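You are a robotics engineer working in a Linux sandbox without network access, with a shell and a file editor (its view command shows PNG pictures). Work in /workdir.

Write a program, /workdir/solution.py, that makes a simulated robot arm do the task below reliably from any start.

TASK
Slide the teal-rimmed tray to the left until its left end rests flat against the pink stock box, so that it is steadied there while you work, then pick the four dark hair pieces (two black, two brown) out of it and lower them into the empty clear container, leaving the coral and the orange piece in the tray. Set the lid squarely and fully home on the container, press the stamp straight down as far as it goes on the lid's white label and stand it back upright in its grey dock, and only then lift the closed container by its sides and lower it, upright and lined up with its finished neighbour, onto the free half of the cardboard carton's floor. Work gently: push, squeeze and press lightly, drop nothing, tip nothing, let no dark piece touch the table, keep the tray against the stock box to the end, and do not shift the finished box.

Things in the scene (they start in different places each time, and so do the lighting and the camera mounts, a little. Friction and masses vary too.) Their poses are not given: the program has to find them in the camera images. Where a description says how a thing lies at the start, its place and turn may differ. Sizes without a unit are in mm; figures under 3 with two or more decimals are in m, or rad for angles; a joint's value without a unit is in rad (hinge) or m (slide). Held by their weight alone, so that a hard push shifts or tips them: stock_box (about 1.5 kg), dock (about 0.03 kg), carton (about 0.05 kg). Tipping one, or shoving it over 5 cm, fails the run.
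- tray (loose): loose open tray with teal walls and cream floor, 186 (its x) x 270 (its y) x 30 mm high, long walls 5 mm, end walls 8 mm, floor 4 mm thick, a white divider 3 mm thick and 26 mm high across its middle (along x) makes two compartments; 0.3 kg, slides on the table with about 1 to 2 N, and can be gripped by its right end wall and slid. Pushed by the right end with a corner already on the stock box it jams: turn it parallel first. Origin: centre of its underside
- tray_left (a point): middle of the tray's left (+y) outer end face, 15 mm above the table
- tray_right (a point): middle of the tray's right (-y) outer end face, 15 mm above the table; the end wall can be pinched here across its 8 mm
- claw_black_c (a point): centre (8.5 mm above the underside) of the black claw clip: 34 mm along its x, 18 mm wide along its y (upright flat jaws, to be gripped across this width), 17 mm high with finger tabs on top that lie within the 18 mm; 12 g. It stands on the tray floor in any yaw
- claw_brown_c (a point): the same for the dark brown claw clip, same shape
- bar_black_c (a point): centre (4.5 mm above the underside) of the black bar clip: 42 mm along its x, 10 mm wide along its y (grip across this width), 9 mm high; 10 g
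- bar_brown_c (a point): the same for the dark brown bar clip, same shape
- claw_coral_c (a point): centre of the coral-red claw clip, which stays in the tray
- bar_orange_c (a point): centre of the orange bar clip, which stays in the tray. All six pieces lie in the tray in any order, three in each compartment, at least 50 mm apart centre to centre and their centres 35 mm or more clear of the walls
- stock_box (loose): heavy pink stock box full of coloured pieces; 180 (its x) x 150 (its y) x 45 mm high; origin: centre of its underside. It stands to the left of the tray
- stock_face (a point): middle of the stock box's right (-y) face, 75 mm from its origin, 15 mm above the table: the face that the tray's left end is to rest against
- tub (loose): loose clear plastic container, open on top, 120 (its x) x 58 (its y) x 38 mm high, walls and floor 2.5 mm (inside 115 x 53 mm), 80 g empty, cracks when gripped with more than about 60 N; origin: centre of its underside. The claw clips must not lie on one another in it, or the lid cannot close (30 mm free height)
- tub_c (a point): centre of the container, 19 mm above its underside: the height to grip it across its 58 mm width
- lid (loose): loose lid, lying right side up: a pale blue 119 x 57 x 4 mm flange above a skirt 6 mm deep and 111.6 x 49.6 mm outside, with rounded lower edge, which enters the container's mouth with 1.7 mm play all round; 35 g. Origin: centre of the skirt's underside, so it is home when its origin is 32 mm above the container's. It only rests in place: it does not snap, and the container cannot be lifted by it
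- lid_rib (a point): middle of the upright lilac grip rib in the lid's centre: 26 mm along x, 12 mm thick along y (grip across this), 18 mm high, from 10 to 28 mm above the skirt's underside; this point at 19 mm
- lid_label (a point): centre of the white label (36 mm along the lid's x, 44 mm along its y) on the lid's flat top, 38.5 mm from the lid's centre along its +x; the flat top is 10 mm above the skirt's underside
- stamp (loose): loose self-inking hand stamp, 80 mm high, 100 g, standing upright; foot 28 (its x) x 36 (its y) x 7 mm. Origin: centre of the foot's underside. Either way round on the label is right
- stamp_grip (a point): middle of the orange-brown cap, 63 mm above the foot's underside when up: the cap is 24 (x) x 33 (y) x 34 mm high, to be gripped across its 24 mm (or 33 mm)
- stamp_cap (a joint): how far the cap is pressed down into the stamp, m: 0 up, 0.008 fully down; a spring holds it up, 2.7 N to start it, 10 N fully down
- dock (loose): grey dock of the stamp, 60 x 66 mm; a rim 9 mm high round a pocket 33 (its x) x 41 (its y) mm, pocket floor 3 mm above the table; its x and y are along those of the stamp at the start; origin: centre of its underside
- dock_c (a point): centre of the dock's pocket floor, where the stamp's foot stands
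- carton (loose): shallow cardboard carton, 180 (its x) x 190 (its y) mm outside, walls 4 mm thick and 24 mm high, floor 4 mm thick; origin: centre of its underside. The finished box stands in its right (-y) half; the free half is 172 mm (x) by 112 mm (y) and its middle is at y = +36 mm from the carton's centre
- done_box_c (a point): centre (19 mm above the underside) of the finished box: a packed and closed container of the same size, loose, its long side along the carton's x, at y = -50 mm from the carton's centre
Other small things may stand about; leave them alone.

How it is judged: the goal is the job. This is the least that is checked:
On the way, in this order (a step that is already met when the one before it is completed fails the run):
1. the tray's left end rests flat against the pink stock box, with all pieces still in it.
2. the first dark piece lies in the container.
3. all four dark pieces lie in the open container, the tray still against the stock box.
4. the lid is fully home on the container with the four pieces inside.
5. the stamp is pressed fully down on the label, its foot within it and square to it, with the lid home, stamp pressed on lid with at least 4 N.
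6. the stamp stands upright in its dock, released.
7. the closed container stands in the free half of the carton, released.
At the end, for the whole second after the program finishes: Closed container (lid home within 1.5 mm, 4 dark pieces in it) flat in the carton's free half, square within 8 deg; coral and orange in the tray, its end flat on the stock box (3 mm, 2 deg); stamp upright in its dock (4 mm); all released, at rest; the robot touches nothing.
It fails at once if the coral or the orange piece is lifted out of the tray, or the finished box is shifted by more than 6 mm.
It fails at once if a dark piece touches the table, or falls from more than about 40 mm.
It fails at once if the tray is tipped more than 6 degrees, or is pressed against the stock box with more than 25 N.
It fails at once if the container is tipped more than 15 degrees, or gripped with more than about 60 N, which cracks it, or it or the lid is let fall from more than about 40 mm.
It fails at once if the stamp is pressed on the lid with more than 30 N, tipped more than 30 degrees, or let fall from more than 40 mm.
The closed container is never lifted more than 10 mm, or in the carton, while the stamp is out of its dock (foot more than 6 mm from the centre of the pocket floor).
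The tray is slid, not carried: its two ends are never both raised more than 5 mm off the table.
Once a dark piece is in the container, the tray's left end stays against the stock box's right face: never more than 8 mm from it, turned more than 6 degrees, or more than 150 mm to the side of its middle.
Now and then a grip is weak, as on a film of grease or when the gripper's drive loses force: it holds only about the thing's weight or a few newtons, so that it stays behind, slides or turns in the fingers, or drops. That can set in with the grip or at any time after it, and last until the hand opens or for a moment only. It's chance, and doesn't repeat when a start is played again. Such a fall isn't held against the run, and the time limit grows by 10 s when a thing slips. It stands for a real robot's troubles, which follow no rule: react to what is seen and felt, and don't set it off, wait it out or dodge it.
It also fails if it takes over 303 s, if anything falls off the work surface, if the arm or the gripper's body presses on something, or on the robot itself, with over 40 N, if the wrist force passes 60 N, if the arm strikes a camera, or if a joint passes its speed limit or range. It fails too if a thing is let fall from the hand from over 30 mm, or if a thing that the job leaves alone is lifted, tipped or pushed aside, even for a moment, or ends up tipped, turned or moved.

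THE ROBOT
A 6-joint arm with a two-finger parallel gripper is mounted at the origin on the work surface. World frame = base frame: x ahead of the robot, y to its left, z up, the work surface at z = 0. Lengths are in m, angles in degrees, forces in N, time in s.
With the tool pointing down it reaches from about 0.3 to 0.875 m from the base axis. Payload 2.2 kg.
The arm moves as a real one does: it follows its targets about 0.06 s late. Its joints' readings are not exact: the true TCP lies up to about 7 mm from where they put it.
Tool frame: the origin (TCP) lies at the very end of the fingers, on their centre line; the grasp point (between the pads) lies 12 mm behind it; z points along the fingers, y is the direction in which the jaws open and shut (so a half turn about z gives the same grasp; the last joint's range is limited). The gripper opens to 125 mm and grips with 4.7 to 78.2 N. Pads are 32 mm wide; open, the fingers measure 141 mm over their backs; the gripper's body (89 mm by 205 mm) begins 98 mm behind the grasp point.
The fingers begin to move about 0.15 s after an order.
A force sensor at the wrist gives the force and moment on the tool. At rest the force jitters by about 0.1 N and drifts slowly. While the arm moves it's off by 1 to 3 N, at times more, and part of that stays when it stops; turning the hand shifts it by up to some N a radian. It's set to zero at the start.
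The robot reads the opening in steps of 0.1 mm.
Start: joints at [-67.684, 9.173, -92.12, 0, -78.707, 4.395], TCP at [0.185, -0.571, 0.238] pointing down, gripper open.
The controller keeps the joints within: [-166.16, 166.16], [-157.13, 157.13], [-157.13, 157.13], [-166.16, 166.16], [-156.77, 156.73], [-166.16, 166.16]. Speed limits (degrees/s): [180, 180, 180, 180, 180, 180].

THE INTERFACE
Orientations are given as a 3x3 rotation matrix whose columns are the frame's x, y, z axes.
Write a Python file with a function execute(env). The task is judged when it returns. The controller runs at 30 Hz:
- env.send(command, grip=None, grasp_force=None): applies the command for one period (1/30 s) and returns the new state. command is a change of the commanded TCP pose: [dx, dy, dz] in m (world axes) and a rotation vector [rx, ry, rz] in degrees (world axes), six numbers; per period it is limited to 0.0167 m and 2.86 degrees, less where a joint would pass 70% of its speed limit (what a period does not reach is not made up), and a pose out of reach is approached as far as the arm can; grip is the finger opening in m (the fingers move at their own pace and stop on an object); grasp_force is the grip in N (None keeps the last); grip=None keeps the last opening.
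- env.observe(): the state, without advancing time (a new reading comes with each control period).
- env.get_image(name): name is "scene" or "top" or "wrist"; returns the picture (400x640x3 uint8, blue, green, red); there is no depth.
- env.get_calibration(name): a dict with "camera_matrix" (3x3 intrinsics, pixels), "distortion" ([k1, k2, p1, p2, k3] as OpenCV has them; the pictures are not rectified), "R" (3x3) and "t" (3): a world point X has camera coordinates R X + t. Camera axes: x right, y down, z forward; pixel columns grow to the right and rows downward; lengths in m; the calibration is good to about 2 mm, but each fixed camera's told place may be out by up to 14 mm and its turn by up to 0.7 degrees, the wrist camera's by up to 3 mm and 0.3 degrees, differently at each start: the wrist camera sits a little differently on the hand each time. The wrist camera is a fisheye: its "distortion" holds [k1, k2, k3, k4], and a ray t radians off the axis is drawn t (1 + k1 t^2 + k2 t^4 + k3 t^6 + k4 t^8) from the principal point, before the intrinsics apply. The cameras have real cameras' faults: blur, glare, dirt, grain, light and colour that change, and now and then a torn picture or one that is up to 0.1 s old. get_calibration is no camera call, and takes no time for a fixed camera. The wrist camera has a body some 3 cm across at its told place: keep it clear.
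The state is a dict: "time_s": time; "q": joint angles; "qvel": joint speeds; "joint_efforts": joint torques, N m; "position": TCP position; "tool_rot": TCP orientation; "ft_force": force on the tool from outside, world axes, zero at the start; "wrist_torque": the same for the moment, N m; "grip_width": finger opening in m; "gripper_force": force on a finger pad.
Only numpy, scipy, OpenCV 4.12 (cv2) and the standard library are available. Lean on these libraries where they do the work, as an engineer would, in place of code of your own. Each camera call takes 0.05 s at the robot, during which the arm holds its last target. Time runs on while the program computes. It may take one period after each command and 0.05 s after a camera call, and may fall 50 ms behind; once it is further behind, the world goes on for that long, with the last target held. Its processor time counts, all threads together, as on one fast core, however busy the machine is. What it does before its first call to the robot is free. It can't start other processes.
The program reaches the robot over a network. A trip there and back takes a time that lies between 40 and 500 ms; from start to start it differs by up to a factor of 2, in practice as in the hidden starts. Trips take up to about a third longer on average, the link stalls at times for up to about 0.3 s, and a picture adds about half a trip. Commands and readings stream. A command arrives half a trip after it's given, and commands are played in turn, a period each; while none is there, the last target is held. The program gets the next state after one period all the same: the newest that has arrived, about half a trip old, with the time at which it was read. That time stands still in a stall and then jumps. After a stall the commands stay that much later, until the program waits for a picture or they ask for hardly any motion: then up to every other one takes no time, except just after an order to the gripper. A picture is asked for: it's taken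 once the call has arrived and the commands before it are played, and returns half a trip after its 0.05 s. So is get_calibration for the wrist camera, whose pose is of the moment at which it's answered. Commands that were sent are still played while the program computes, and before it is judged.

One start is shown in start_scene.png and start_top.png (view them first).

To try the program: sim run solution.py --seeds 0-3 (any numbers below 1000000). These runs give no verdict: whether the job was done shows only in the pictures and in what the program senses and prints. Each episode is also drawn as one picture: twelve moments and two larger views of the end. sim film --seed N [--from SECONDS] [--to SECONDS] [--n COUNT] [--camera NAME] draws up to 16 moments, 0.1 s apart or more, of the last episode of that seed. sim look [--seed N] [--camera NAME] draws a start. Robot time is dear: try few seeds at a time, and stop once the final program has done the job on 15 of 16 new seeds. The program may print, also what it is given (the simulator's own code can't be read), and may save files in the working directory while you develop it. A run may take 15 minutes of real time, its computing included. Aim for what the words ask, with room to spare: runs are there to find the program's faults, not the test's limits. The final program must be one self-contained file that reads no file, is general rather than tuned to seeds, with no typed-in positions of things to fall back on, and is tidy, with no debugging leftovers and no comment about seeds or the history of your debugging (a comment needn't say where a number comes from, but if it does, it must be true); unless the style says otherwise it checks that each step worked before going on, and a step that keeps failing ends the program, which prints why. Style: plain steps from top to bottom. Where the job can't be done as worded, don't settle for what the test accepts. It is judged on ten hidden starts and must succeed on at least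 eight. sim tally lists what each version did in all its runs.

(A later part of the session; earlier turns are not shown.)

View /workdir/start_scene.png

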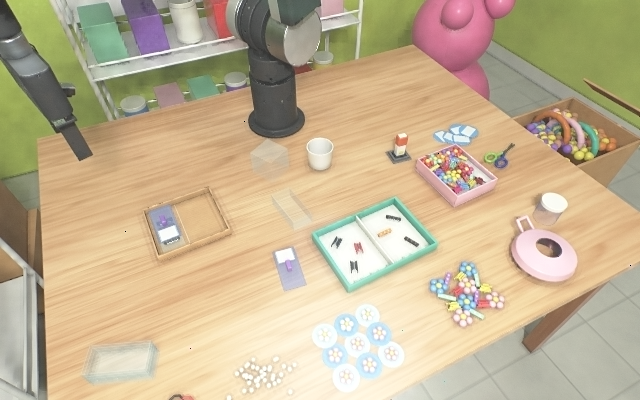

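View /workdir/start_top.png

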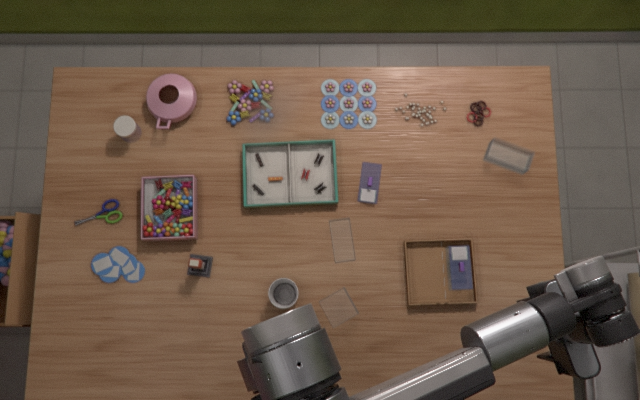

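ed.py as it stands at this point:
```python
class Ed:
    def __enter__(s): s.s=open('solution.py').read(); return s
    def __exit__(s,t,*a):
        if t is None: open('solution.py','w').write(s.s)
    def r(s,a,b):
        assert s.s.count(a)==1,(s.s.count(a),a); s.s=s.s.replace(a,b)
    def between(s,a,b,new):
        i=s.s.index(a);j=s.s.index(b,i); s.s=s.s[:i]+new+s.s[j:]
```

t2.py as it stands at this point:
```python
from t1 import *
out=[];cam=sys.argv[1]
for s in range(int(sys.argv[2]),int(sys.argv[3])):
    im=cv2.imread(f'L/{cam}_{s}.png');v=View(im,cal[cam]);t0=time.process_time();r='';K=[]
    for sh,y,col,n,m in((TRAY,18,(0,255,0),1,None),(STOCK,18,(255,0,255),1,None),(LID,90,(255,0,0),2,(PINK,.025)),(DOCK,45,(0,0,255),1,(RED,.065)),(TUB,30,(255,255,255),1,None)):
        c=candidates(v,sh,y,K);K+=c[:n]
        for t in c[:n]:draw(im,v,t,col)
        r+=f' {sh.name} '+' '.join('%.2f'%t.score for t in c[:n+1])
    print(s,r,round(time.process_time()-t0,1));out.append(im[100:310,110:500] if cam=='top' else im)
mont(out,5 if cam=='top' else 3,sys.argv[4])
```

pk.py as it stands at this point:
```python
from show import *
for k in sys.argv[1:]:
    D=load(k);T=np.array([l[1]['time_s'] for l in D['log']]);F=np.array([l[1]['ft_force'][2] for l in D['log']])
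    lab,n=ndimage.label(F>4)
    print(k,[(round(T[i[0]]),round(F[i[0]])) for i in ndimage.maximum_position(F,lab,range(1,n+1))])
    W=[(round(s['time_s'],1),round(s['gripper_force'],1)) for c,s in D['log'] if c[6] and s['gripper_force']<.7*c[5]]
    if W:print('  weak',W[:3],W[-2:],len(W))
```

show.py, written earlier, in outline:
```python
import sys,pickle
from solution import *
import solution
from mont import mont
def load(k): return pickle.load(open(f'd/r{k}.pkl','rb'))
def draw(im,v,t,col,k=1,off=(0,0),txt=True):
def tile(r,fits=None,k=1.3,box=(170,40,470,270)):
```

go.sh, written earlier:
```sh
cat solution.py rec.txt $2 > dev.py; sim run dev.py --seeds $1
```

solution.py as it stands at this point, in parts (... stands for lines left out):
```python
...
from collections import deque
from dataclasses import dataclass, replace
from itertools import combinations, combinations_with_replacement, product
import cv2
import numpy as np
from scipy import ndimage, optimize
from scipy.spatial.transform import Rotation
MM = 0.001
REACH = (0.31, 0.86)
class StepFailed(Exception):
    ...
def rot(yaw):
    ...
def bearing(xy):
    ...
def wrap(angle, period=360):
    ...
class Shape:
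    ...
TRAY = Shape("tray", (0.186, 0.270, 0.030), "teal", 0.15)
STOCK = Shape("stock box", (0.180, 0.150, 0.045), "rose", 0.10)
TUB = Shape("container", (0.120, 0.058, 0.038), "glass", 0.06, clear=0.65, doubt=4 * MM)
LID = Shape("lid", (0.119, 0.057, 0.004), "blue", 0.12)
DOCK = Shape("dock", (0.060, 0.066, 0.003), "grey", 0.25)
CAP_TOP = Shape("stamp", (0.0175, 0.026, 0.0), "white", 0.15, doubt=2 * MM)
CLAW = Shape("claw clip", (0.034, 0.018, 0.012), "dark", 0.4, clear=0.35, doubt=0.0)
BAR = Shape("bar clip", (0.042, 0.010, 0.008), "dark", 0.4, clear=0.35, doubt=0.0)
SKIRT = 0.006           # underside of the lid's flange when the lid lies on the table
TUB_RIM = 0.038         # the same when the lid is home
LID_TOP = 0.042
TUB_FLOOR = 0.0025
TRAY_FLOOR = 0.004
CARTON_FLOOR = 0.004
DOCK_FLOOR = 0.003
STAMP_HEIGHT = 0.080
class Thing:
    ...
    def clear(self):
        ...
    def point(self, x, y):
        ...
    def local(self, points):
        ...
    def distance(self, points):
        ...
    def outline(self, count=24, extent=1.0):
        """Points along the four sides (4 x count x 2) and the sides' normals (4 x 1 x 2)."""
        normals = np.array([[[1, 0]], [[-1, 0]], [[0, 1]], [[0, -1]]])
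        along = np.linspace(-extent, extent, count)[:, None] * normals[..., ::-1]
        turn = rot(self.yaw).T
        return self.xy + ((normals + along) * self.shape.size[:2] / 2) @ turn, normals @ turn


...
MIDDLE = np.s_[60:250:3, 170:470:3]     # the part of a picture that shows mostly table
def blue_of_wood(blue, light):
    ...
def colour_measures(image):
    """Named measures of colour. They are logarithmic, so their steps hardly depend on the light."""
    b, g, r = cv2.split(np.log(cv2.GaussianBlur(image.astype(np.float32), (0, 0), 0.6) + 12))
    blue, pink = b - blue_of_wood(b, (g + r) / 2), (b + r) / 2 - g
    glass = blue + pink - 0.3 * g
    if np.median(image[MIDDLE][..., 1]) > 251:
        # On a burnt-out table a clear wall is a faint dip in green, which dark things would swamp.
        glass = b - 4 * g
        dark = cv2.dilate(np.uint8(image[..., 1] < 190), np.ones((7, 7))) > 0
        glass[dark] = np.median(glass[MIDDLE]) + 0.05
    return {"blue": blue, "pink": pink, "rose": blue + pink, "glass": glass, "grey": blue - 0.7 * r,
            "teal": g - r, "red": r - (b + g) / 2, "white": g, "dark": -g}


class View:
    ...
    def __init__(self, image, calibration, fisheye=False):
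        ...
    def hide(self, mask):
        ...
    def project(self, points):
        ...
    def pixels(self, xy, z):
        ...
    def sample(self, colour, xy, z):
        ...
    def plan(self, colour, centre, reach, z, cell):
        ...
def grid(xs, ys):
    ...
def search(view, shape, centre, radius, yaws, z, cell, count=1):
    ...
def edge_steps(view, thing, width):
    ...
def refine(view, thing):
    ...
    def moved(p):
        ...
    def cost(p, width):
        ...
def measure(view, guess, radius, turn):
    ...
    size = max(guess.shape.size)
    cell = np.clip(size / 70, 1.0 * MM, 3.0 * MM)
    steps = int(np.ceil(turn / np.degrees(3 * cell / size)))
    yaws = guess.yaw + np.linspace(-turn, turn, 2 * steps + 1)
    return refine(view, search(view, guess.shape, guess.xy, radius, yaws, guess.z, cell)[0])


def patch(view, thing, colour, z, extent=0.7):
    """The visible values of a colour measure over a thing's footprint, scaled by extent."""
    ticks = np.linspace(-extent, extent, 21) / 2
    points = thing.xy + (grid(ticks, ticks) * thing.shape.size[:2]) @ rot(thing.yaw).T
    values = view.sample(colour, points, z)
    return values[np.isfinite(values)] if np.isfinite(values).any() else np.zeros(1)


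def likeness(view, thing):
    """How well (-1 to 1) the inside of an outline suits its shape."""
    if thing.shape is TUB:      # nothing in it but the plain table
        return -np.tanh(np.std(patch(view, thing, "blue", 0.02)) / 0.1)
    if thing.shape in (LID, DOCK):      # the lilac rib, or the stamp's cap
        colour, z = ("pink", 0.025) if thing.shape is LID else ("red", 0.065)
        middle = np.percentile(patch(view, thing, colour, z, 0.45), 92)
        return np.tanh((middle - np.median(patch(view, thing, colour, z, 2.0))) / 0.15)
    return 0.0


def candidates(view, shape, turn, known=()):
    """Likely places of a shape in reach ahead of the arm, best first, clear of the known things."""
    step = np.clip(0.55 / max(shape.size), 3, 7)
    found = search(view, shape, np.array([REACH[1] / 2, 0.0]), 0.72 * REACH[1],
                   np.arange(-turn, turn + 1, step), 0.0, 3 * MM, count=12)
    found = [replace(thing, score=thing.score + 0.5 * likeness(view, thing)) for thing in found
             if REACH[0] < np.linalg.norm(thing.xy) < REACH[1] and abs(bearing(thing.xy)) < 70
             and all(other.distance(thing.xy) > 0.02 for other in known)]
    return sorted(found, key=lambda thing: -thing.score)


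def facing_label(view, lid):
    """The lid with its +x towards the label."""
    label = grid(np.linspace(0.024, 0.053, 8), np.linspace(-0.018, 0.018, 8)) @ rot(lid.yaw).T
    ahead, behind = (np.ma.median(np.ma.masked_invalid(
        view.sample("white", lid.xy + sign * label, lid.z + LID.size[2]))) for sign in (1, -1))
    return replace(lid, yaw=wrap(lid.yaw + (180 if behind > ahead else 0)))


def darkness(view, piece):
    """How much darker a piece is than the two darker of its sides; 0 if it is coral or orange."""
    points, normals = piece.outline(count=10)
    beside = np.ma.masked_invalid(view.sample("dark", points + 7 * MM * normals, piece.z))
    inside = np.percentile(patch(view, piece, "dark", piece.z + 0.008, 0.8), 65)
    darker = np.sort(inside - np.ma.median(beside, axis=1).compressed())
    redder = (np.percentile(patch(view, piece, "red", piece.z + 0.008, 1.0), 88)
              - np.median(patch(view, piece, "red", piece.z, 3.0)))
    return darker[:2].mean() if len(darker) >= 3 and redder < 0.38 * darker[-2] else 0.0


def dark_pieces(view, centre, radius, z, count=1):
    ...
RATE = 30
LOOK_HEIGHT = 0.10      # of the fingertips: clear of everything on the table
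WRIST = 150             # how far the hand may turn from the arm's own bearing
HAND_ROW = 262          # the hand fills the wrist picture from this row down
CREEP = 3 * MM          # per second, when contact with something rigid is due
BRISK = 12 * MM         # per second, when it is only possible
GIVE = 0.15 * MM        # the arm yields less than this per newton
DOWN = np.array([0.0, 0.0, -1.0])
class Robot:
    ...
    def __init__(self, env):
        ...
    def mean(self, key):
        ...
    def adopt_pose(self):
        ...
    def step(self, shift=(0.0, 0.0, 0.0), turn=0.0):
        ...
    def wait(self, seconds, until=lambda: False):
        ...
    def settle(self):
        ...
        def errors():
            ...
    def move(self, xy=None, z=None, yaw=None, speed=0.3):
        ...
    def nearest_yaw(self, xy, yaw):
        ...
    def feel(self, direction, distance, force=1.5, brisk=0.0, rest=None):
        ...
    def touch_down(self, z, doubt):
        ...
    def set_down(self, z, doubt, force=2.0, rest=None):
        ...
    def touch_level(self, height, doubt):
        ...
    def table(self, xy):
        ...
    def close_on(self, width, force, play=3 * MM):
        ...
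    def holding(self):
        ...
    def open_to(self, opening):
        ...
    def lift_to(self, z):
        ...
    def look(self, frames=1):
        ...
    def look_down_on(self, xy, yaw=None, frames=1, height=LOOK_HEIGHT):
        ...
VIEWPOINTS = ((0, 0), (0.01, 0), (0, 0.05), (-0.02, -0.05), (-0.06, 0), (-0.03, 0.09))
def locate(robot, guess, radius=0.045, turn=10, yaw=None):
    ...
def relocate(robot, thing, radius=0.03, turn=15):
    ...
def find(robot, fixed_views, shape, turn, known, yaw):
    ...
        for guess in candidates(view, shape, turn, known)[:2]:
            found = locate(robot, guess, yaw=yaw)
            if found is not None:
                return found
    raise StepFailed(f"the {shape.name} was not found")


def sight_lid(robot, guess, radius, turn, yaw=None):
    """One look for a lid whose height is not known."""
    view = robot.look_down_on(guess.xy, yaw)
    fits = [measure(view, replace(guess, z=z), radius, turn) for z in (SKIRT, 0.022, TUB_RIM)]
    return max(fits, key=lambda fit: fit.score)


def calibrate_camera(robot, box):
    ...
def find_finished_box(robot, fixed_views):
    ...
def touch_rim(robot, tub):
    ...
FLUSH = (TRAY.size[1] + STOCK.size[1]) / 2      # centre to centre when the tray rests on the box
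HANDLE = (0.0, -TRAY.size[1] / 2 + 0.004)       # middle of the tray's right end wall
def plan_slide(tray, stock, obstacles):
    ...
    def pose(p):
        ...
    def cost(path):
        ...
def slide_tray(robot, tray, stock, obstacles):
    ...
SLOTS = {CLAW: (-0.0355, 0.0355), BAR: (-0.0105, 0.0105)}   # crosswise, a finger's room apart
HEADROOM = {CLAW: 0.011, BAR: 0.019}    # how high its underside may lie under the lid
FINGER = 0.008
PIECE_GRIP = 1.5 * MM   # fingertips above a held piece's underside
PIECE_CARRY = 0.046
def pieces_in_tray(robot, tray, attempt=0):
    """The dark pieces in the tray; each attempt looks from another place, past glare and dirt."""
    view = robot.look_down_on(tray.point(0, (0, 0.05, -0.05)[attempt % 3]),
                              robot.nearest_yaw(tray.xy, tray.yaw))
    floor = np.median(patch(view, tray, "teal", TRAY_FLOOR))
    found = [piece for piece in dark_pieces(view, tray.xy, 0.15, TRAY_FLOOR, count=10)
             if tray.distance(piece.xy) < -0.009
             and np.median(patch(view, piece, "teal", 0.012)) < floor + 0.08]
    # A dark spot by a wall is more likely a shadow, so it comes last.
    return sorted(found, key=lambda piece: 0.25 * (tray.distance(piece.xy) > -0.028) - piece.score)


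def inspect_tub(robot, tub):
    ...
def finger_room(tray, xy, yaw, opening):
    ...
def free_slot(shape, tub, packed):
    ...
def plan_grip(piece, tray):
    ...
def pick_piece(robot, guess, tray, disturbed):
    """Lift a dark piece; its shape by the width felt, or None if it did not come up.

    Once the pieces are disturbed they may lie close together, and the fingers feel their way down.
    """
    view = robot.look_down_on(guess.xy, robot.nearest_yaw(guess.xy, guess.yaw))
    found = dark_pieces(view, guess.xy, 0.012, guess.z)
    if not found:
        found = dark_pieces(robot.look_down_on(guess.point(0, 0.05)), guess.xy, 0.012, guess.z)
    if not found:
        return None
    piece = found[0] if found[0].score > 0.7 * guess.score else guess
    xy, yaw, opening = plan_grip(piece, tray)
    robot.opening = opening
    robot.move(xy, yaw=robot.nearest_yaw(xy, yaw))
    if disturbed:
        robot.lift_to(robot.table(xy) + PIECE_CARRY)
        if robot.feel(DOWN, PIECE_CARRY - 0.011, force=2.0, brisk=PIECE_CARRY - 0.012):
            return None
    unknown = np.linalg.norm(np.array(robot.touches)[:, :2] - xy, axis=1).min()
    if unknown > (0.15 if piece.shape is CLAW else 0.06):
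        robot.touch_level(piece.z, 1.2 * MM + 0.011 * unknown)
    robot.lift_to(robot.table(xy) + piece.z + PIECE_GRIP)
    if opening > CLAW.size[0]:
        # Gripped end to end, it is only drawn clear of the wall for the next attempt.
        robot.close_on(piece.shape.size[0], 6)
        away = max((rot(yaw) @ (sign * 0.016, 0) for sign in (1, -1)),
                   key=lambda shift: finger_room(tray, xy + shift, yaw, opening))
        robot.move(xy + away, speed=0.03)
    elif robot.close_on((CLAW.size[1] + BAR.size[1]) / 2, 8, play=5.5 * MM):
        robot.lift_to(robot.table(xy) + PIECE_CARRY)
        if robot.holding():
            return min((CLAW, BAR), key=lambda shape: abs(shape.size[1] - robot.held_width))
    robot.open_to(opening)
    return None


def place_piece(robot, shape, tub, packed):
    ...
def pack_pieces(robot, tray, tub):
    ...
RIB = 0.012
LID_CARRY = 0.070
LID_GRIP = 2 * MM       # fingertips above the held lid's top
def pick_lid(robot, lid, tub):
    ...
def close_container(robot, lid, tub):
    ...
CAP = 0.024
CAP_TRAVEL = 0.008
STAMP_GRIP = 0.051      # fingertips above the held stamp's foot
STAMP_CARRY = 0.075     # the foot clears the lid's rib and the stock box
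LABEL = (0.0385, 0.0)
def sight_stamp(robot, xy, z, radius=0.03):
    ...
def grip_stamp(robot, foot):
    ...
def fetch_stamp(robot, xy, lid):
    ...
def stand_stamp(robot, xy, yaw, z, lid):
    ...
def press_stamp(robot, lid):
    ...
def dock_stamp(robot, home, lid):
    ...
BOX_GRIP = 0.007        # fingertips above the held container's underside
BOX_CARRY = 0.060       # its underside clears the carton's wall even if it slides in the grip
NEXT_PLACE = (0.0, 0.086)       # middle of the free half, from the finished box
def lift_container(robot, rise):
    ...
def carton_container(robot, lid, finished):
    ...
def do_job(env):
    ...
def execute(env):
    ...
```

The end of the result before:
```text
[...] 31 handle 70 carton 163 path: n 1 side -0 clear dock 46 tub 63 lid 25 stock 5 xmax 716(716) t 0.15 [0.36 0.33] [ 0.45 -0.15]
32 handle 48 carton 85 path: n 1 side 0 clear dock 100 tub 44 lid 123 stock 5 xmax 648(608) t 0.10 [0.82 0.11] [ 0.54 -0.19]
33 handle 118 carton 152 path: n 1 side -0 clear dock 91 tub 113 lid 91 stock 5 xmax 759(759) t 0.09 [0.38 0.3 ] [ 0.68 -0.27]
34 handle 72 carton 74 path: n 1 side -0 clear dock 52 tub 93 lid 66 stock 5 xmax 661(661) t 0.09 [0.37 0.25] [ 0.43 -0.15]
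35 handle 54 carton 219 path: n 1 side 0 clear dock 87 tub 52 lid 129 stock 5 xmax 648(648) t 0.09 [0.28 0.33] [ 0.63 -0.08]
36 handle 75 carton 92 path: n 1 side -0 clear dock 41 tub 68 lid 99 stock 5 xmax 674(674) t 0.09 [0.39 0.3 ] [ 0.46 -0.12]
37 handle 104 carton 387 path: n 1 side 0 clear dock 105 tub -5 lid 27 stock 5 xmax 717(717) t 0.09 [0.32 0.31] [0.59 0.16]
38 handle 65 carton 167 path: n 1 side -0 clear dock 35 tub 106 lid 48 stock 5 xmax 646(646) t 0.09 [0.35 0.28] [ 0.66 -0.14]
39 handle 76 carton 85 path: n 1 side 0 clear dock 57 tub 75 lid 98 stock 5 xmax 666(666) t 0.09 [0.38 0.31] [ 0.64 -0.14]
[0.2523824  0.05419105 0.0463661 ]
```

```bash
cd /workdir; python3 - <<'E'
from ed import *
with Ed() as e:
    e.between("def find(","def sight_lid",'''def find(robot, fixed_views, shape, turn, known, yaw=0):
    """Try the fixed cameras' best candidates in turn until the wrist camera confirms one."""
    guesses = {}
    for rank, view in product(range(3), fixed_views):
        if rank == 0:
            guesses[view] = candidates(view, shape, turn, known)
        for guess in guesses[view][rank:rank + 1]:
            found = locate(robot, guess, yaw=yaw)
            if found and all(other.distance(found.xy) > 0.02 for other in known):
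                return found
    raise StepFailed(f"the {shape.name} was not found")


''')
    e.s=e.s.replace("], yaw=0)","])")
    e.between("def likeness","def candidates",'''def likeness(view, thing):
    """How well the inside of an outline suits its shape; 1 at best."""
    def stands_out(colour, z):
        middle = np.percentile(patch(view, thing, colour, z, 0.45), 92)
        return np.tanh((middle - np.median(patch(view, thing, colour, z, 2.0))) / 0.15)

    if thing.shape is TUB:      # nothing in it but the plain table
        return -np.tanh(np.std(patch(view, thing, "blue", 0.02)) / 0.1)
    if thing.shape is LID:      # the lilac rib
        return stands_out("pink", 0.025)
    if thing.shape is DOCK:     # the stamp's cap, on a base that is darker than the table
        base = np.percentile(patch(view, thing, "dark", 0.0, 0.9), 70)
        darker = base - np.median(patch(view, thing, "dark", 0.0, 2.5))
        return (stands_out("red", 0.065) + np.tanh(darker / 0.3)) / 2
    return 0.0


''')
E
python3 t2.py top 0 40 m.png | sed 's/tray.*dock/dock/' | paste - - ; sh go.sh 24,32,37 2>&1
```

```text
seed 24: ran (133.75 s, 6.72 s of it while the program computed)
  peaks (forces smoothed over 0.04 s; joint_speed as a share of its limit): {'wrist_N': 6.35, 'joint_speed': 0.55}
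  printed:
      68.5 tray: -0.9 mm from the stock box, turned -0.2 degrees
      74.4 pieces: none came up
      81.7 pieces: none came up
      88.2 pieces: none came up
      94.3 pieces: none came up
     101.7 pieces: none came up
     104.6 pieces: none came up
     111.4 pieces: none came up
     118.8 pieces: none came up
     125.7 pieces: none came up
     131.9 pieces: none came up
     131.9 Stopped: only 0 of the four dark pieces could be put in the container.
    KEY 06779 cam [  64.2  -17.8 -204.5] touch [[593.5, -210.3, -4.0]]
seed 32: ran (202.22 s, 3.68 s of it while the program computed)
  peaks (forces smoothed over 0.04 s; joint_speed as a share of its limit): {'wrist_N': 14.05, 'joint_speed': 0.59}
  printed:
      50.0 tray: -1.9 mm from the stock box, turned -0.4 degrees
      69.9 pieces: 1 in the container, 1 seen there
      85.7 pieces: 2 in the container, 2 seen there
     104.3 pieces: 3 in the container, 3 seen there
     123.5 pieces: 4 in the container, 4 seen there
     148.1 lid: its top is -0.0 mm above home
     170.7 stamp: pressed 8.1 mm with 15.0 N
     182.2 stamp: stands 1.0 mm from where it stood
     200.4 container: 0.5 mm and -0.2 degrees from its place
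     200.4 Done.
    KEY 68793 cam [  66.7  -20.1 -203.7] touch [[512.6, -178.7, -3.7], [526.9, 167.2, -3.6], [554.9, 90.0, -3.7], [479.3, 208.5, -3.5]]
seed 37: ran (220.28 s, 4.07 s of it while the program computed)
  peaks (forces smoothed over 0.04 s; joint_speed as a share of its limit): {'wrist_N': 13.73, 'joint_speed': 0.59}
  printed:
      60.1 tray: -3.8 mm from the stock box, turned -0.1 degrees
      81.8 pieces: 1 in the container, 1 seen there
     100.1 pieces: 2 in the container, 2 seen there
     120.0 pieces: 3 in the container, 3 seen there
     138.7 pieces: 4 in the container, 4 seen there
     161.5 lid: its top is -0.0 mm above home
     185.7 stamp: pressed 8.1 mm with 13.7 N
     198.8 stamp: stands 0.7 mm from where it stood
     218.4 container: 0.2 mm and -0.0 degrees from its place
     218.4 Done.
    KEY 21662 cam [  67.1  -20.  -205.5] touch [[674.2, -150.6, -4.2], [641.4, 261.9, -4.1], [610.3, 146.3, -3.9], [561.3, 87.2, -3.6]]
seed 24 drawn, picture: /workdir/pics/film_18_24.png
seed 32 drawn, picture: /workdir/pics/film_18_32.png
seed 37 drawn, picture: /workdir/pics/film_18_37.png
3 run
Traceback (most recent call last):
  File "/workdir/t2.py", line 5, in <module>
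    for sh,y,col,n,m in((TRAY,18,(0,255,0),1,None),(STOCK,18,(255,0,255),1,None),(LID,90,(255,0,0),2,(PINK,.025)),(DOCK,45,(0,0,255),1,(RED,.065)),(TUB,30,(255,255,255),1,None)):
                                                                                                      ^^^^
NameError: name 'PINK' is not defined
```

```bash
cd /workdir; sed -i 's/(PINK,.025)/0/;s/(RED,.065)/0/' t2.py; python3 t2.py top 0 40 m2.png | sed 's/tray.*dock/dock/' | paste - - ; python3 pk.py 68793 21662; python3 show.py v 06779 18 95
```

View /workdir/m.png

```text
0  dock 1.17 0.66 container 0.66 0.13 3.0	1  dock 1.21 0.72 container 0.91 0.13 3.0
2  dock 1.21 0.70 container 0.79 0.21 3.5	3  dock 1.10 0.67 container 0.85 0.24 3.7
4  dock 1.19 0.69 container 0.91 0.21 3.6	5  dock 1.16 0.61 container 0.65 0.17 3.4
6  dock 1.22 0.75 container 0.67 0.18 3.2	7  dock 1.19 0.74 container 0.90 0.18 3.1
8  dock 1.13 0.73 container 0.68 0.21 3.3	9  dock 1.16 0.65 container 0.59 0.09 3.3
10  dock 1.23 0.74 container 0.84 0.08 3.5	11  dock 1.02 0.73 container 0.59 0.16 3.5
12  dock 1.05 0.65 container 0.74 0.15 3.2	13  dock 1.06 0.68 container 0.79 0.14 3.3
14  dock 1.23 0.71 container 0.74 0.07 3.6	15  dock 1.12 0.64 container 0.84 0.19 3.1
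16  dock 1.11 0.67 container 0.87 0.19 3.3	17  dock 1.18 0.72 container 0.82 0.16 3.4
18  dock 1.22 0.77 container 0.76 0.10 3.5	19  dock 1.11 0.69 container 0.92 0.16 3.5
20  dock 1.16 0.72 container 0.83 0.14 3.2	21  dock 1.24 0.70 container 0.60 0.10 3.5
22  dock 1.23 0.81 container 0.62 0.15 3.3	23  dock 1.16 0.68 container 0.81 0.08 3.4
24  dock 1.25 0.63 container 0.87 0.19 3.6	25  dock 1.20 0.76 container 0.83 0.17 3.3
26  dock 1.21 0.70 container 0.91 0.15 3.0	27  dock 1.19 0.64 container 0.81 0.07 2.8
28  dock 1.15 0.69 container 0.64 0.16 2.8	29  dock 1.17 0.70 container 0.86 0.18 3.3
30  dock 1.12 0.70 container 0.82 0.12 3.5	31  dock 1.16 0.67 container 0.85 0.18 3.3
32  dock 0.88 0.74 container 0.73 3.6	33  dock 1.23 0.69 container 0.85 0.09 3.4
34  dock 1.24 0.75 container 0.77 0.18 3.4	35  dock 1.13 0.65 container 0.75 0.15 3.3
36  dock 1.12 0.65 container 0.77 0.16 3.3	37  dock 1.05 0.70 container 0.17 0.13 3.0
38  dock 1.24 0.68 container 0.55 0.12 2.8	39  dock 1.14 0.78 container 0.51 0.12 3.5
68793 [(27, 8), (58, 7), (67, 7), (83, 8), (92, 8), (101, 6), (111, 8), (120, 6), (135, 5), (146, 7), (148, 7), (170, 14), (196, 7)]
21662 [(36, 5), (69, 6), (79, 7), (97, 5), (97, 5), (107, 6), (117, 6), (126, 8), (136, 5), (149, 13), (159, 6), (162, 7), (185, 14), (214, 8)]
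19.5 container [ 593.6 -210. ] yaw -7.3 z -1.3 sc 0.54
21.0 container [ 593.9 -211. ] yaw -7.4 z -0.8 sc 0.50
23.2 container [ 593.4 -209.8] yaw -7.6 z -2.2 sc 0.52
25.4 container [ 592.2 -210.5] yaw -7.1 z -3.2 sc 0.55
36.6 dock [330. 337.] yaw 15.6 z -8.9 sc 0.45
37.7 dock [329.9 337.5] yaw 15.3 z -9.7 sc 0.49
39.4 dock [330.7 337.1] yaw 15.8 z -6.8 sc 0.46
41.9 stock box [587.5 399.9] yaw 1.0 z -4.2 sc 0.63
43.5 stock box [587.7 397.8] yaw 1.7 z -7.5 sc 0.50
45.3 stock box [587.9 400.9] yaw 1.1 z -4.8 sc 0.52
47.9 tray [501.7 153. ] yaw -1.6 z 2.6 sc 0.22
49.2 tray [497.9 153.6] yaw -3.7 z 5.2 sc 0.17
51.0 tray [502.5 138.5] yaw -3.9 z -7.9 sc 0.51
52.8 tray [496.3 143.3] yaw -3.9 z 8.2 sc 0.24
54.7 tray [504.9 147.8] yaw -3.6 z 11.8 sc 0.20
56.9 tray [503.2 138.1] yaw -3.8 z -7.8 sc 0.58
68.5 tray [590.3 191.4] yaw 0.9 z -6.6 sc 0.69
69.8 bar clip [541.2 110. ] yaw -90.5 z 4.0 sc 0.62
69.8 bar clip [661.2 184.5] yaw 2.3 z 4.0 sc 0.26
76.9 bar clip [542.8 113.5] yaw -91.3 z 4.0 sc 0.31
76.9 claw clip [543.3 112.3] yaw 69.6 z 4.0 sc 0.30
84.6 bar clip [653.5 183.6] yaw 0.9 z 4.0 sc 0.31
84.6 claw clip [514.4 312.5] yaw -1.0 z 4.0 sc 0.17
89.8 bar clip [541.3 111.9] yaw -90.2 z 4.0 sc 0.41
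89.8 bar clip [512.5  89.4] yaw -87.2 z 4.0 sc 0.25
[(7, 'calibrate_camera'), (12, 'find'), (17, 'find'), (25, 'touch_rim'), (34, 'find'), (39, 'find'), (45, 'find'), (57, 'slide_tray'), (68, 'pack_pieces'), (70, 'pick_piece'), (77, 'pick_piece'), (85, 'pick_piece'), (90, 'pick_piece'), (97, 'pick_piece'), (107, 'pick_piece'), (114, 'pick_piece'), (122, 'pick_piece'), (127, 'pick_piece')]
```

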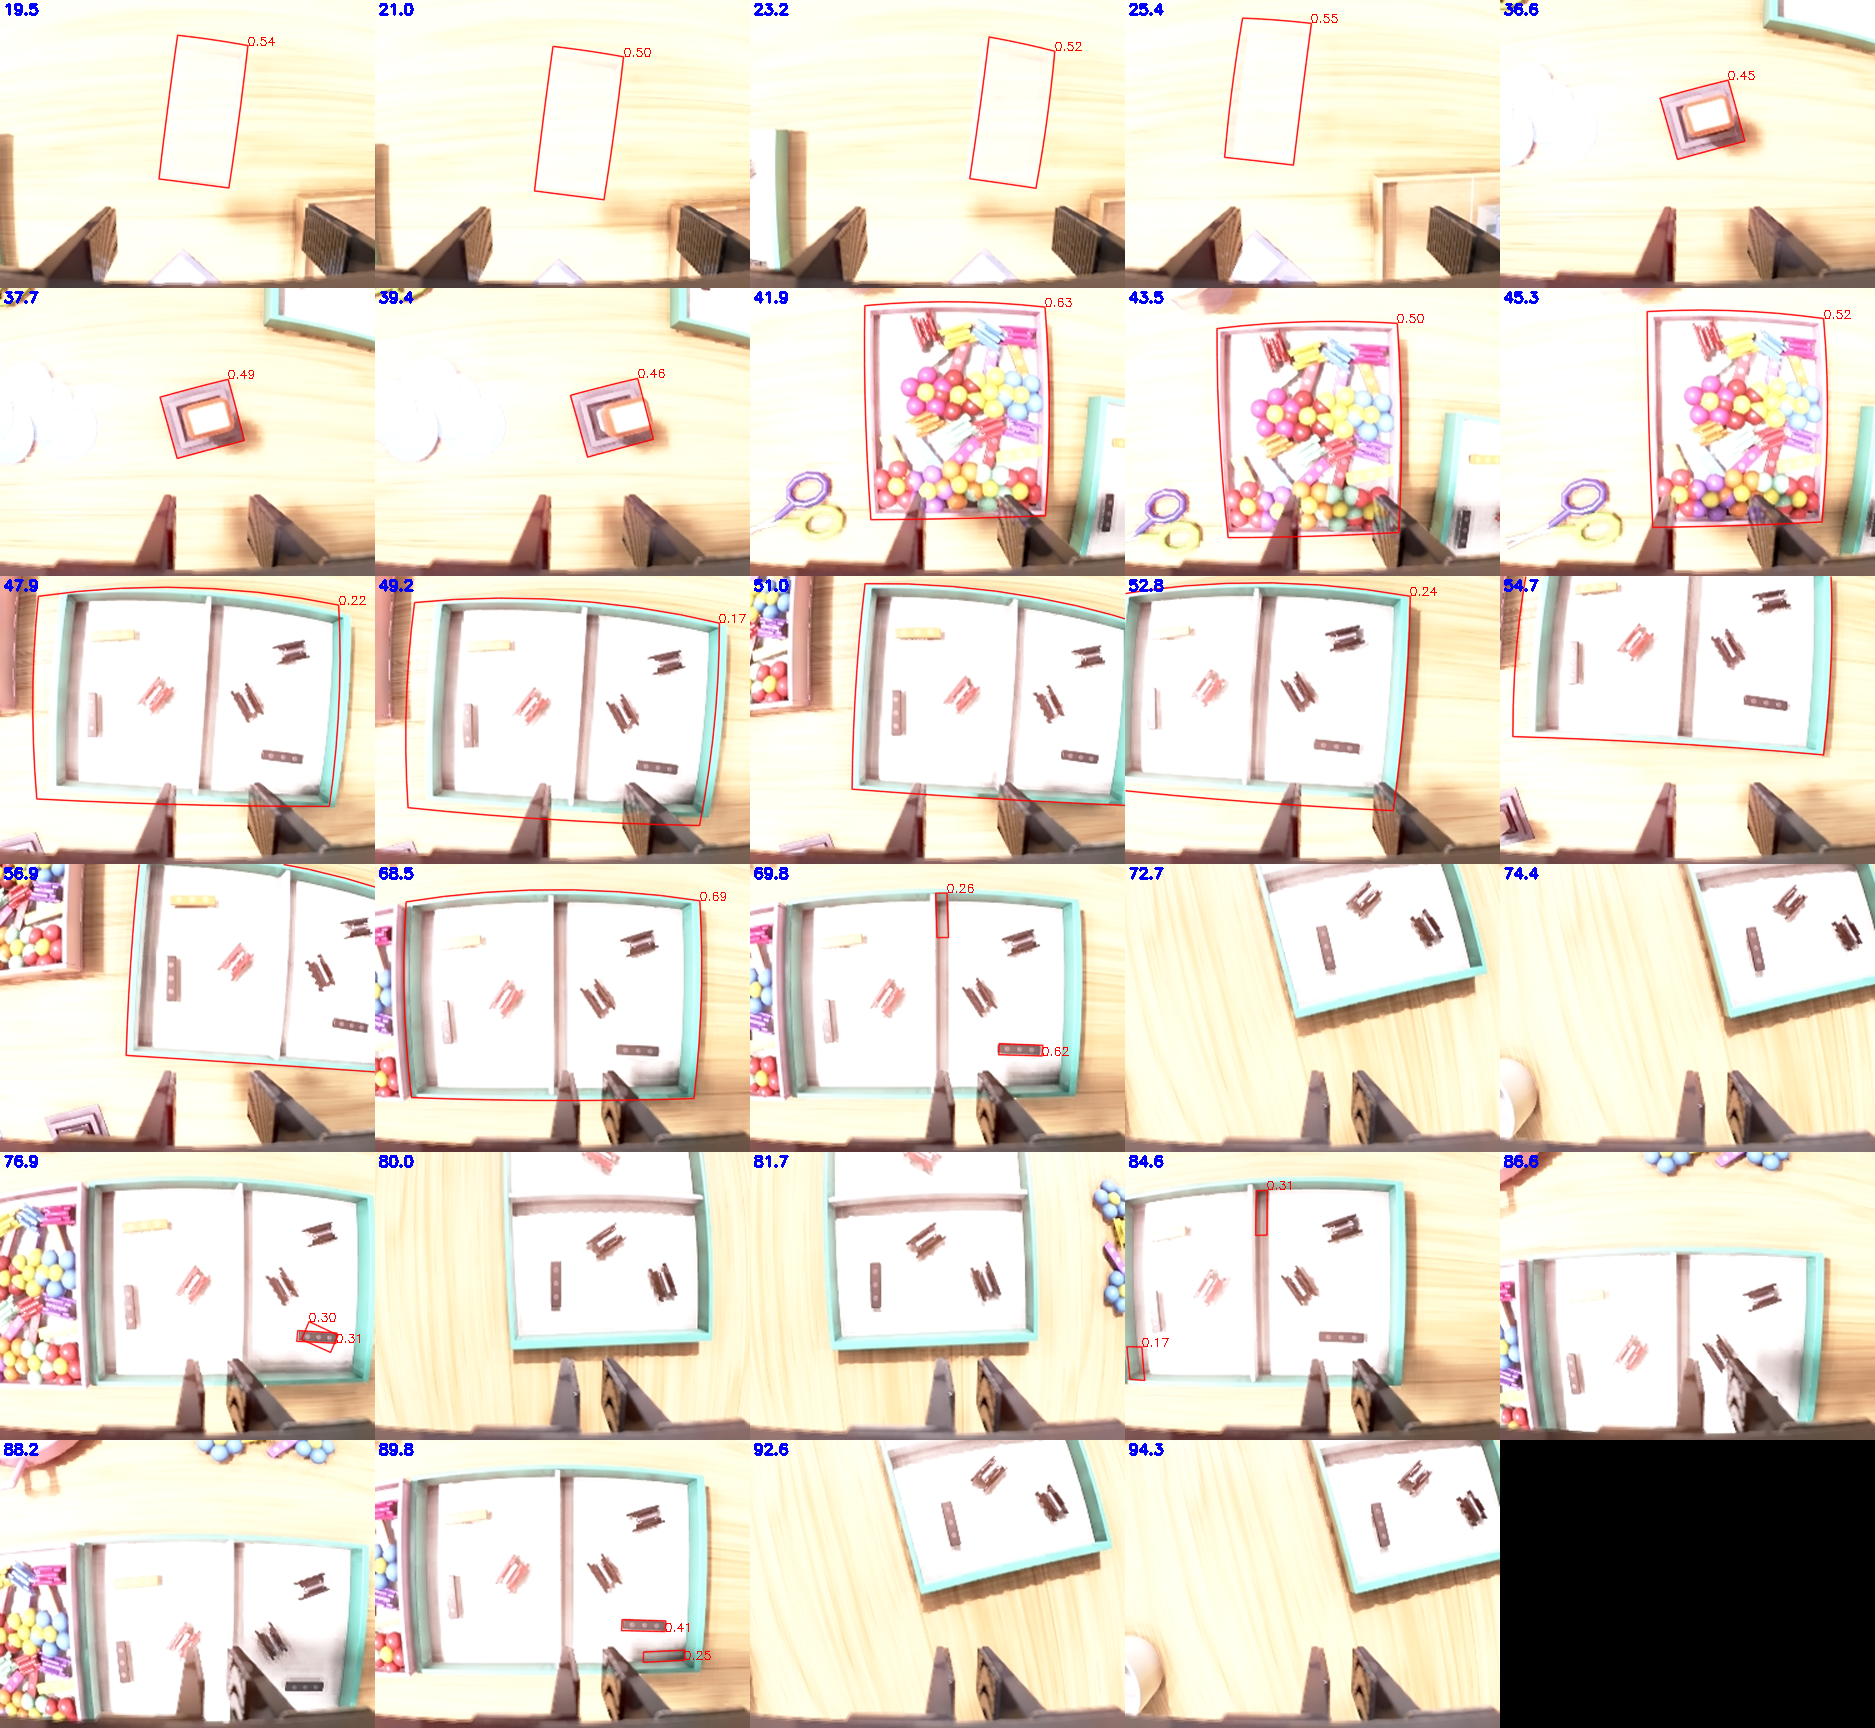

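```bash
cd /workdir; python3 - <<'E'
from ed import *
with Ed() as e:
    e.between("def darkness","    kept = []\n    for piece",'''def neutral_red(view, tray):
    """The redness of colourless things in this light, from the tray floor where it is not burnt out."""
    red, light = (patch(view, tray, colour, TRAY_FLOOR, 0.88, 60) for colour in ("red", "white"))
    return np.median(red[light <= max(np.log(225), np.percentile(light, 10))])


def darkness(view, piece, neutral):
    """How much darker a piece is than the two darker of its sides; 0 if it is coral or orange."""
    points, normals = piece.outline(count=10)
    beside = np.ma.masked_invalid(view.sample("dark", points + 7 * MM * normals, piece.z))
    inside = np.percentile(patch(view, piece, "dark", piece.z + 0.008, 0.8), 65)
    darker = np.sort(inside - np.ma.median(beside, axis=1).compressed())
    redder = np.percentile(patch(view, piece, "red", piece.z + 0.008, 1.0), 88) - neutral
    return darker[:2].mean() if len(darker) >= 3 and redder < 0.32 * darker[-2] else 0.0


def dark_pieces(view, centre, radius, z, count=1, neutral=np.inf):
    """The dark pieces within radius of centre, clearest first, without those redder than neutral."""
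    found = []
    for shape in (CLAW, BAR):
        for piece in search(view, shape, centre, radius, range(-90, 90, 6), z, 1.2 * MM, count):
            if darkness(view, piece, neutral) > 0.15:
                piece = refine(view, piece)
                contrast = np.tanh(darkness(view, piece, neutral) / 0.5)
                if contrast > 0:
                    found.append(replace(piece, score=(piece.score + contrast) / 2))
''')
    e.r("z, extent=0.7):","z, extent=0.7, count=21):");e.r("extent, extent, 21)","extent, extent, count)")
    e.r('"grey": blue - 0.7 * r,\n            "teal": g - r,','"grey": blue - (r + g) / 2,\n            "green": g - r, "teal": g - r + blue / 2,')
    e.r('patch(view, tray, "teal"','patch(view, tray, "green"');e.r('patch(view, piece, "teal"','patch(view, piece, "green"')
    e.between("    view = robot.look_down_on(guess.xy, robot.nearest_yaw(guess.xy, guess.yaw))","    piece = found[0]",'''    for aside in (0, 0.05):
        view = robot.look_down_on(guess.point(0, aside), robot.nearest_yaw(guess.xy, guess.yaw))
        found = dark_pieces(view, guess.xy, 0.012, guess.z)
        if found:
            break
    else:
        return None
''')
    e.r("TRAY_FLOOR, count=10)","TRAY_FLOOR, 10, neutral_red(view, tray))")
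E
cat > t10.py <<'E'
from show import *
import glob
from multiprocessing import Pool
def f(fn):
    k=fn[3:8];D=load(k);o=''
    for r in D['views']:
        if len(r['fits'])!=1 or r['fits'][0][0] not in('tray','dock'):continue
        f=r['fits'][0];t=Thing(SH[f[0]],*f[1:]);v=mk(D,r);n=measure(v,replace(t,z=0),.045,10)
        o+=f'{k} {f[0]} {(n.xy-t.xy)*1e3} {t.score:.2f}->{n.score:.2f} '
        if f[0]=='tray':
            ne=neutral_red(v,n)
            for p in dark_pieces(v,n.xy,.15,.004,10):
                if n.distance(p.xy)<-.028:
                    d=np.percentile(patch(v,p,'dark',.012,.8),65)-np.median(patch(v,p,'dark',.004,3));rd=np.percentile(patch(v,p,'red',.012,1),88)-ne
                    o+=f' {p.shape.name[0]}{p.score:.2f}({rd/d:.2f}){"" if darkness(v,p,ne) else "X"}'
            o+='\n'
    return o
with Pool(4) as P:print(''.join(P.map(f,glob.glob('d/r*.pkl'))))
E
python3 t10.py; python3 t2.py top 0 40 m2.png | sed 's/stock.*dock/dock/;s/cont.*//' | paste - - -
```

```text
53964 dock [-0.  -0.1] 0.94->0.93 53964 dock [ 0.  -0.1] 0.94->0.90 53964 tray [0.3 0.1] 0.98->1.00  b0.89(0.00) c0.84(0.02) c0.83(0.00) c0.74(0.84)X b0.73(0.06) b0.57(0.79)X
53964 tray [0. 0.] 0.99->1.00  b0.87(0.00) c0.82(0.03) c0.81(0.00) b0.74(0.07) c0.72(0.86)X b0.55(0.86)X
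53964 tray [ 0. -0.] 0.98->0.99  b0.84(0.00) c0.84(0.00) c0.73(0.02) b0.72(0.06) c0.64(0.82)X b0.58(0.74)X
64948 dock [-0.  -0.1] 0.67->0.76 64948 dock [ 0.  -0.1] 0.64->0.73 64948 tray [-0.2  0.1] 0.67->0.82  b0.66(-0.00) b0.58(0.09) c0.54(0.05) c0.49(-0.00)
64948 tray [-0.2 -0. ] 0.66->0.82  b0.65(-0.00) b0.58(0.09) c0.53(0.05) c0.50(-0.00) c0.35(0.89)X
64948 tray [-0.2 -0. ] 0.79->0.88  b0.59(-0.01) c0.53(0.04) b0.53(0.10) c0.51(-0.00)
68793 dock [0.  0.2] 0.64->0.75 68793 dock [ 0.1 -0.1] 0.93->0.95 68793 tray [ 0. -0.] 0.97->0.99  b0.96(0.10) b0.86(0.01) c0.79(0.06) c0.73(0.74)X c0.68(0.02) b0.42(3.13)X
68793 tray [-0.1 -0. ] 0.95->0.99  b0.96(0.09) b0.84(0.01) c0.83(0.76)X c0.78(0.06) c0.69(0.03) b0.52(1.59)X
68793 tray [ 0. -0.] 0.98->0.99  b0.96(0.09) c0.84(0.71)X c0.79(0.06) b0.73(0.02) c0.68(0.03) b0.51(2.02)X b0.41(0.05)
43177 dock [-0.1  0. ] 0.83->0.86 43177 dock [-0.2  0.1] 0.81->0.85 43177 tray [0.2 0.1] 0.89->0.96  b0.86(0.12) b0.81(0.10) c0.70(0.24) c0.69(0.16) c0.56(0.78)X
43177 tray [ 0.3 -0.1] 0.92->0.97  b0.86(0.12) b0.81(0.11) c0.69(0.18) c0.64(0.80)X c0.64(0.25)
43177 tray [ 0.1 -0. ] 0.90->0.96  b0.86(0.12) b0.83(0.10) c0.72(0.18) c0.65(0.78)X c0.63(0.24)
53481 dock [ 0.1 -0.1] 0.96->0.98 53481 dock [0.1 0. ] 0.96->0.98 53481 tray [-0.1  0. ] 0.97->0.99  b0.92(0.03) b0.88(0.08) c0.85(0.04) c0.74(0.07) c0.64(1.00)X
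53481 tray [-0. -0.] 0.97->0.99  b0.93(0.03) b0.90(0.08) c0.85(0.04) c0.72(0.07) c0.65(1.12)X b0.37(2.00)X
53481 tray [ 0.1 -0. ] 0.97->0.98  b0.94(0.05) b0.91(0.08) c0.85(0.04) c0.77(0.07) c0.69(0.99)X
06779 dock [-0.1  0.1] 0.45->0.62 06779 dock [-0.1  0. ] 0.49->0.66 06779 dock [-0.3  0.2] 0.46->0.49 06779 tray [ 0.1 -0.2] 0.22->0.25  c0.60(0.23) b0.57(0.15) c0.56(0.34)X b0.42(0.22) c0.37(0.74)X
06779 tray [ 0.2 -0.1] 0.17->0.21  b0.61(0.12) c0.61(0.24) c0.56(0.35)X b0.43(0.25)
06779 tray [0.  0.7] 0.51->0.69  b0.60(0.13) c0.59(0.22) b0.58(0.24) c0.54(0.35)X c0.42(0.70)X
06779 tray [ 0.4 -0.1] 0.24->0.28  b0.79(0.17) c0.63(0.32)X c0.62(0.24)
06779 tray [-2.8 -8.3] 0.20->0.51  b0.66(0.17) c0.58(0.29) c0.57(0.30) c0.43(0.80)X
06779 tray [0.1 0.4] 0.58->0.77  b0.63(0.25) b0.60(0.18) c0.56(0.21) c0.54(0.37)X
06779 tray [0.1 0. ] 0.69->0.82  b0.63(0.11) c0.62(0.25) c0.58(0.31)
28735 dock [0.  0.2] 0.95->0.98 28735 dock [-0. -0.] 0.96->0.97 28735 tray [-0.  0.] 0.98->1.00  b0.85(0.28) b0.81(-0.05) c0.81(0.16) c0.74(0.28) c0.65(0.77)X b0.49(1.85)X
28735 tray [-0.1 -0. ] 0.97->0.99  b0.86(0.27) b0.85(0.03) c0.82(0.20) c0.72(0.74)X c0.72(0.28) b0.51(1.69)X
28735 tray [-0.1 -0.1] 0.97->0.99  b0.87(0.23) b0.86(0.00) c0.80(0.17) c0.74(0.21) c0.65(0.73)X b0.50(2.07)X
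21662 dock [-0. -0.] 0.94->0.97 21662 dock [ 0. -0.] 0.94->0.97 21662 tray [-0.1  0. ] 0.84->0.91  b0.91(0.03) b0.87(0.12) c0.77(0.06) c0.69(0.04) c0.60(0.75)X b0.44(1.76)X
21662 tray [0. 0.] 0.83->0.90  b0.91(0.03) b0.89(0.10) c0.78(0.06) c0.66(0.03) c0.60(0.77)X b0.46(1.81)X
21662 tray [-0.  0.] 0.93->0.97  b0.90(0.03) b0.82(0.11) c0.79(0.07) c0.61(0.04) c0.58(0.79)X b0.45(1.62)X
10384 dock [ 0.1 -0. ] 0.80->0.84 10384 dock [0. 0.] 0.85->0.87 10384 tray [-0.  0.] 0.93->0.98  b0.71(0.09) c0.70(0.11) b0.64(0.06) c0.57(0.08) c0.55(0.86)X b0.38(2.54)X
10384 tray [ 0.2 -0.4] 0.91->0.98  b0.69(0.07) b0.63(0.04) c0.60(0.10) c0.58(0.07) c0.56(0.80)X b0.37(2.31)X
10384 tray [-0.1 -0.1] 0.89->0.97  b0.68(0.10) c0.63(0.05) b0.59(0.01) c0.56(0.03) c0.54(0.86)X b0.39(2.31)X
16607 dock [ 0.1 -0. ] 0.94->0.95 16607 dock [-0.  -0.1] 0.95->0.95 16607 tray [-0.1 -0.4] 0.89->0.94  b0.60(0.02) c0.57(-0.00) c0.54(0.01) c0.53(0.90)X b0.52(0.10)
16607 tray [ 0.  -0.2] 0.85->0.93  b0.69(0.03) c0.56(-0.01) c0.55(0.01) c0.51(0.90)X b0.47(0.12)
16607 tray [0.  0.1] 0.75->0.80  b0.83(0.04) c0.58(0.00) c0.57(0.81)X c0.56(0.01) b0.46(0.11)

0  tray 0.84 0.20 dock 1.17 0.64 	1  tray 0.96 0.18 dock 1.26 0.85 	2  tray 0.94 0.20 dock 1.23 0.64 
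3  tray 0.89 0.20 dock 1.12 0.87 	4  tray 0.93 0.20 dock 1.25 0.68 	5  tray 0.96 0.16 dock 1.18 0.81 
6  tray 0.95 0.26 dock 1.20 0.74 	7  tray 0.94 0.25 dock 1.16 0.74 	8  tray 0.96 0.22 dock 1.17 0.73 
9  tray 0.95 0.23 dock 1.18 0.63 	10  tray 0.96 0.18 dock 1.23 0.73 	11  tray 0.82 0.15 dock 1.03 0.70 
12  tray 0.96 0.19 dock 1.11 0.62 	13  tray 0.94 0.17 dock 1.08 0.54 	14  tray 0.97 0.24 dock 1.27 0.69 
15  tray 0.95 0.20 dock 1.06 0.62 	16  tray 0.92 0.21 dock 1.17 0.88 	17  tray 0.99 0.17 dock 1.20 0.70 
18  tray 0.93 0.22 dock 1.19 0.59 	19  tray 0.95 0.22 dock 1.14 0.67 	20  tray 0.98 0.20 dock 1.10 0.71 
21  tray 0.95 0.21 dock 1.30 0.69 	22  tray 0.93 0.18 dock 1.25 0.85 	23  tray 0.95 0.20 dock 1.20 0.77 
24  tray 0.97 0.21 dock 1.29 0.62 	25  tray 0.86 0.18 dock 1.25 0.77 	26  tray 0.96 0.24 dock 1.24 0.69 
27  tray 0.95 0.20 dock 1.23 0.86 	28  tray 0.93 0.19 dock 1.18 0.77 	29  tray 0.95 0.22 dock 1.23 0.88 
30  tray 0.98 0.22 dock 1.06 0.95 	31  tray 0.96 0.19 dock 1.18 0.90 	32  tray 0.95 0.19 dock 0.93 0.61 
33  tray 0.94 0.18 dock 1.23 0.68 	34  tray 0.93 0.18 dock 1.31 0.76 	35  tray 0.97 0.21 dock 1.12 0.62 
36  tray 0.94 0.16 dock 1.13 0.64 	37  tray 0.91 0.26 dock 1.19 0.90 	38  tray 0.97 0.21 dock 1.27 0.66 
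39  tray 0.85 0.22 dock 1.16 0.64
```

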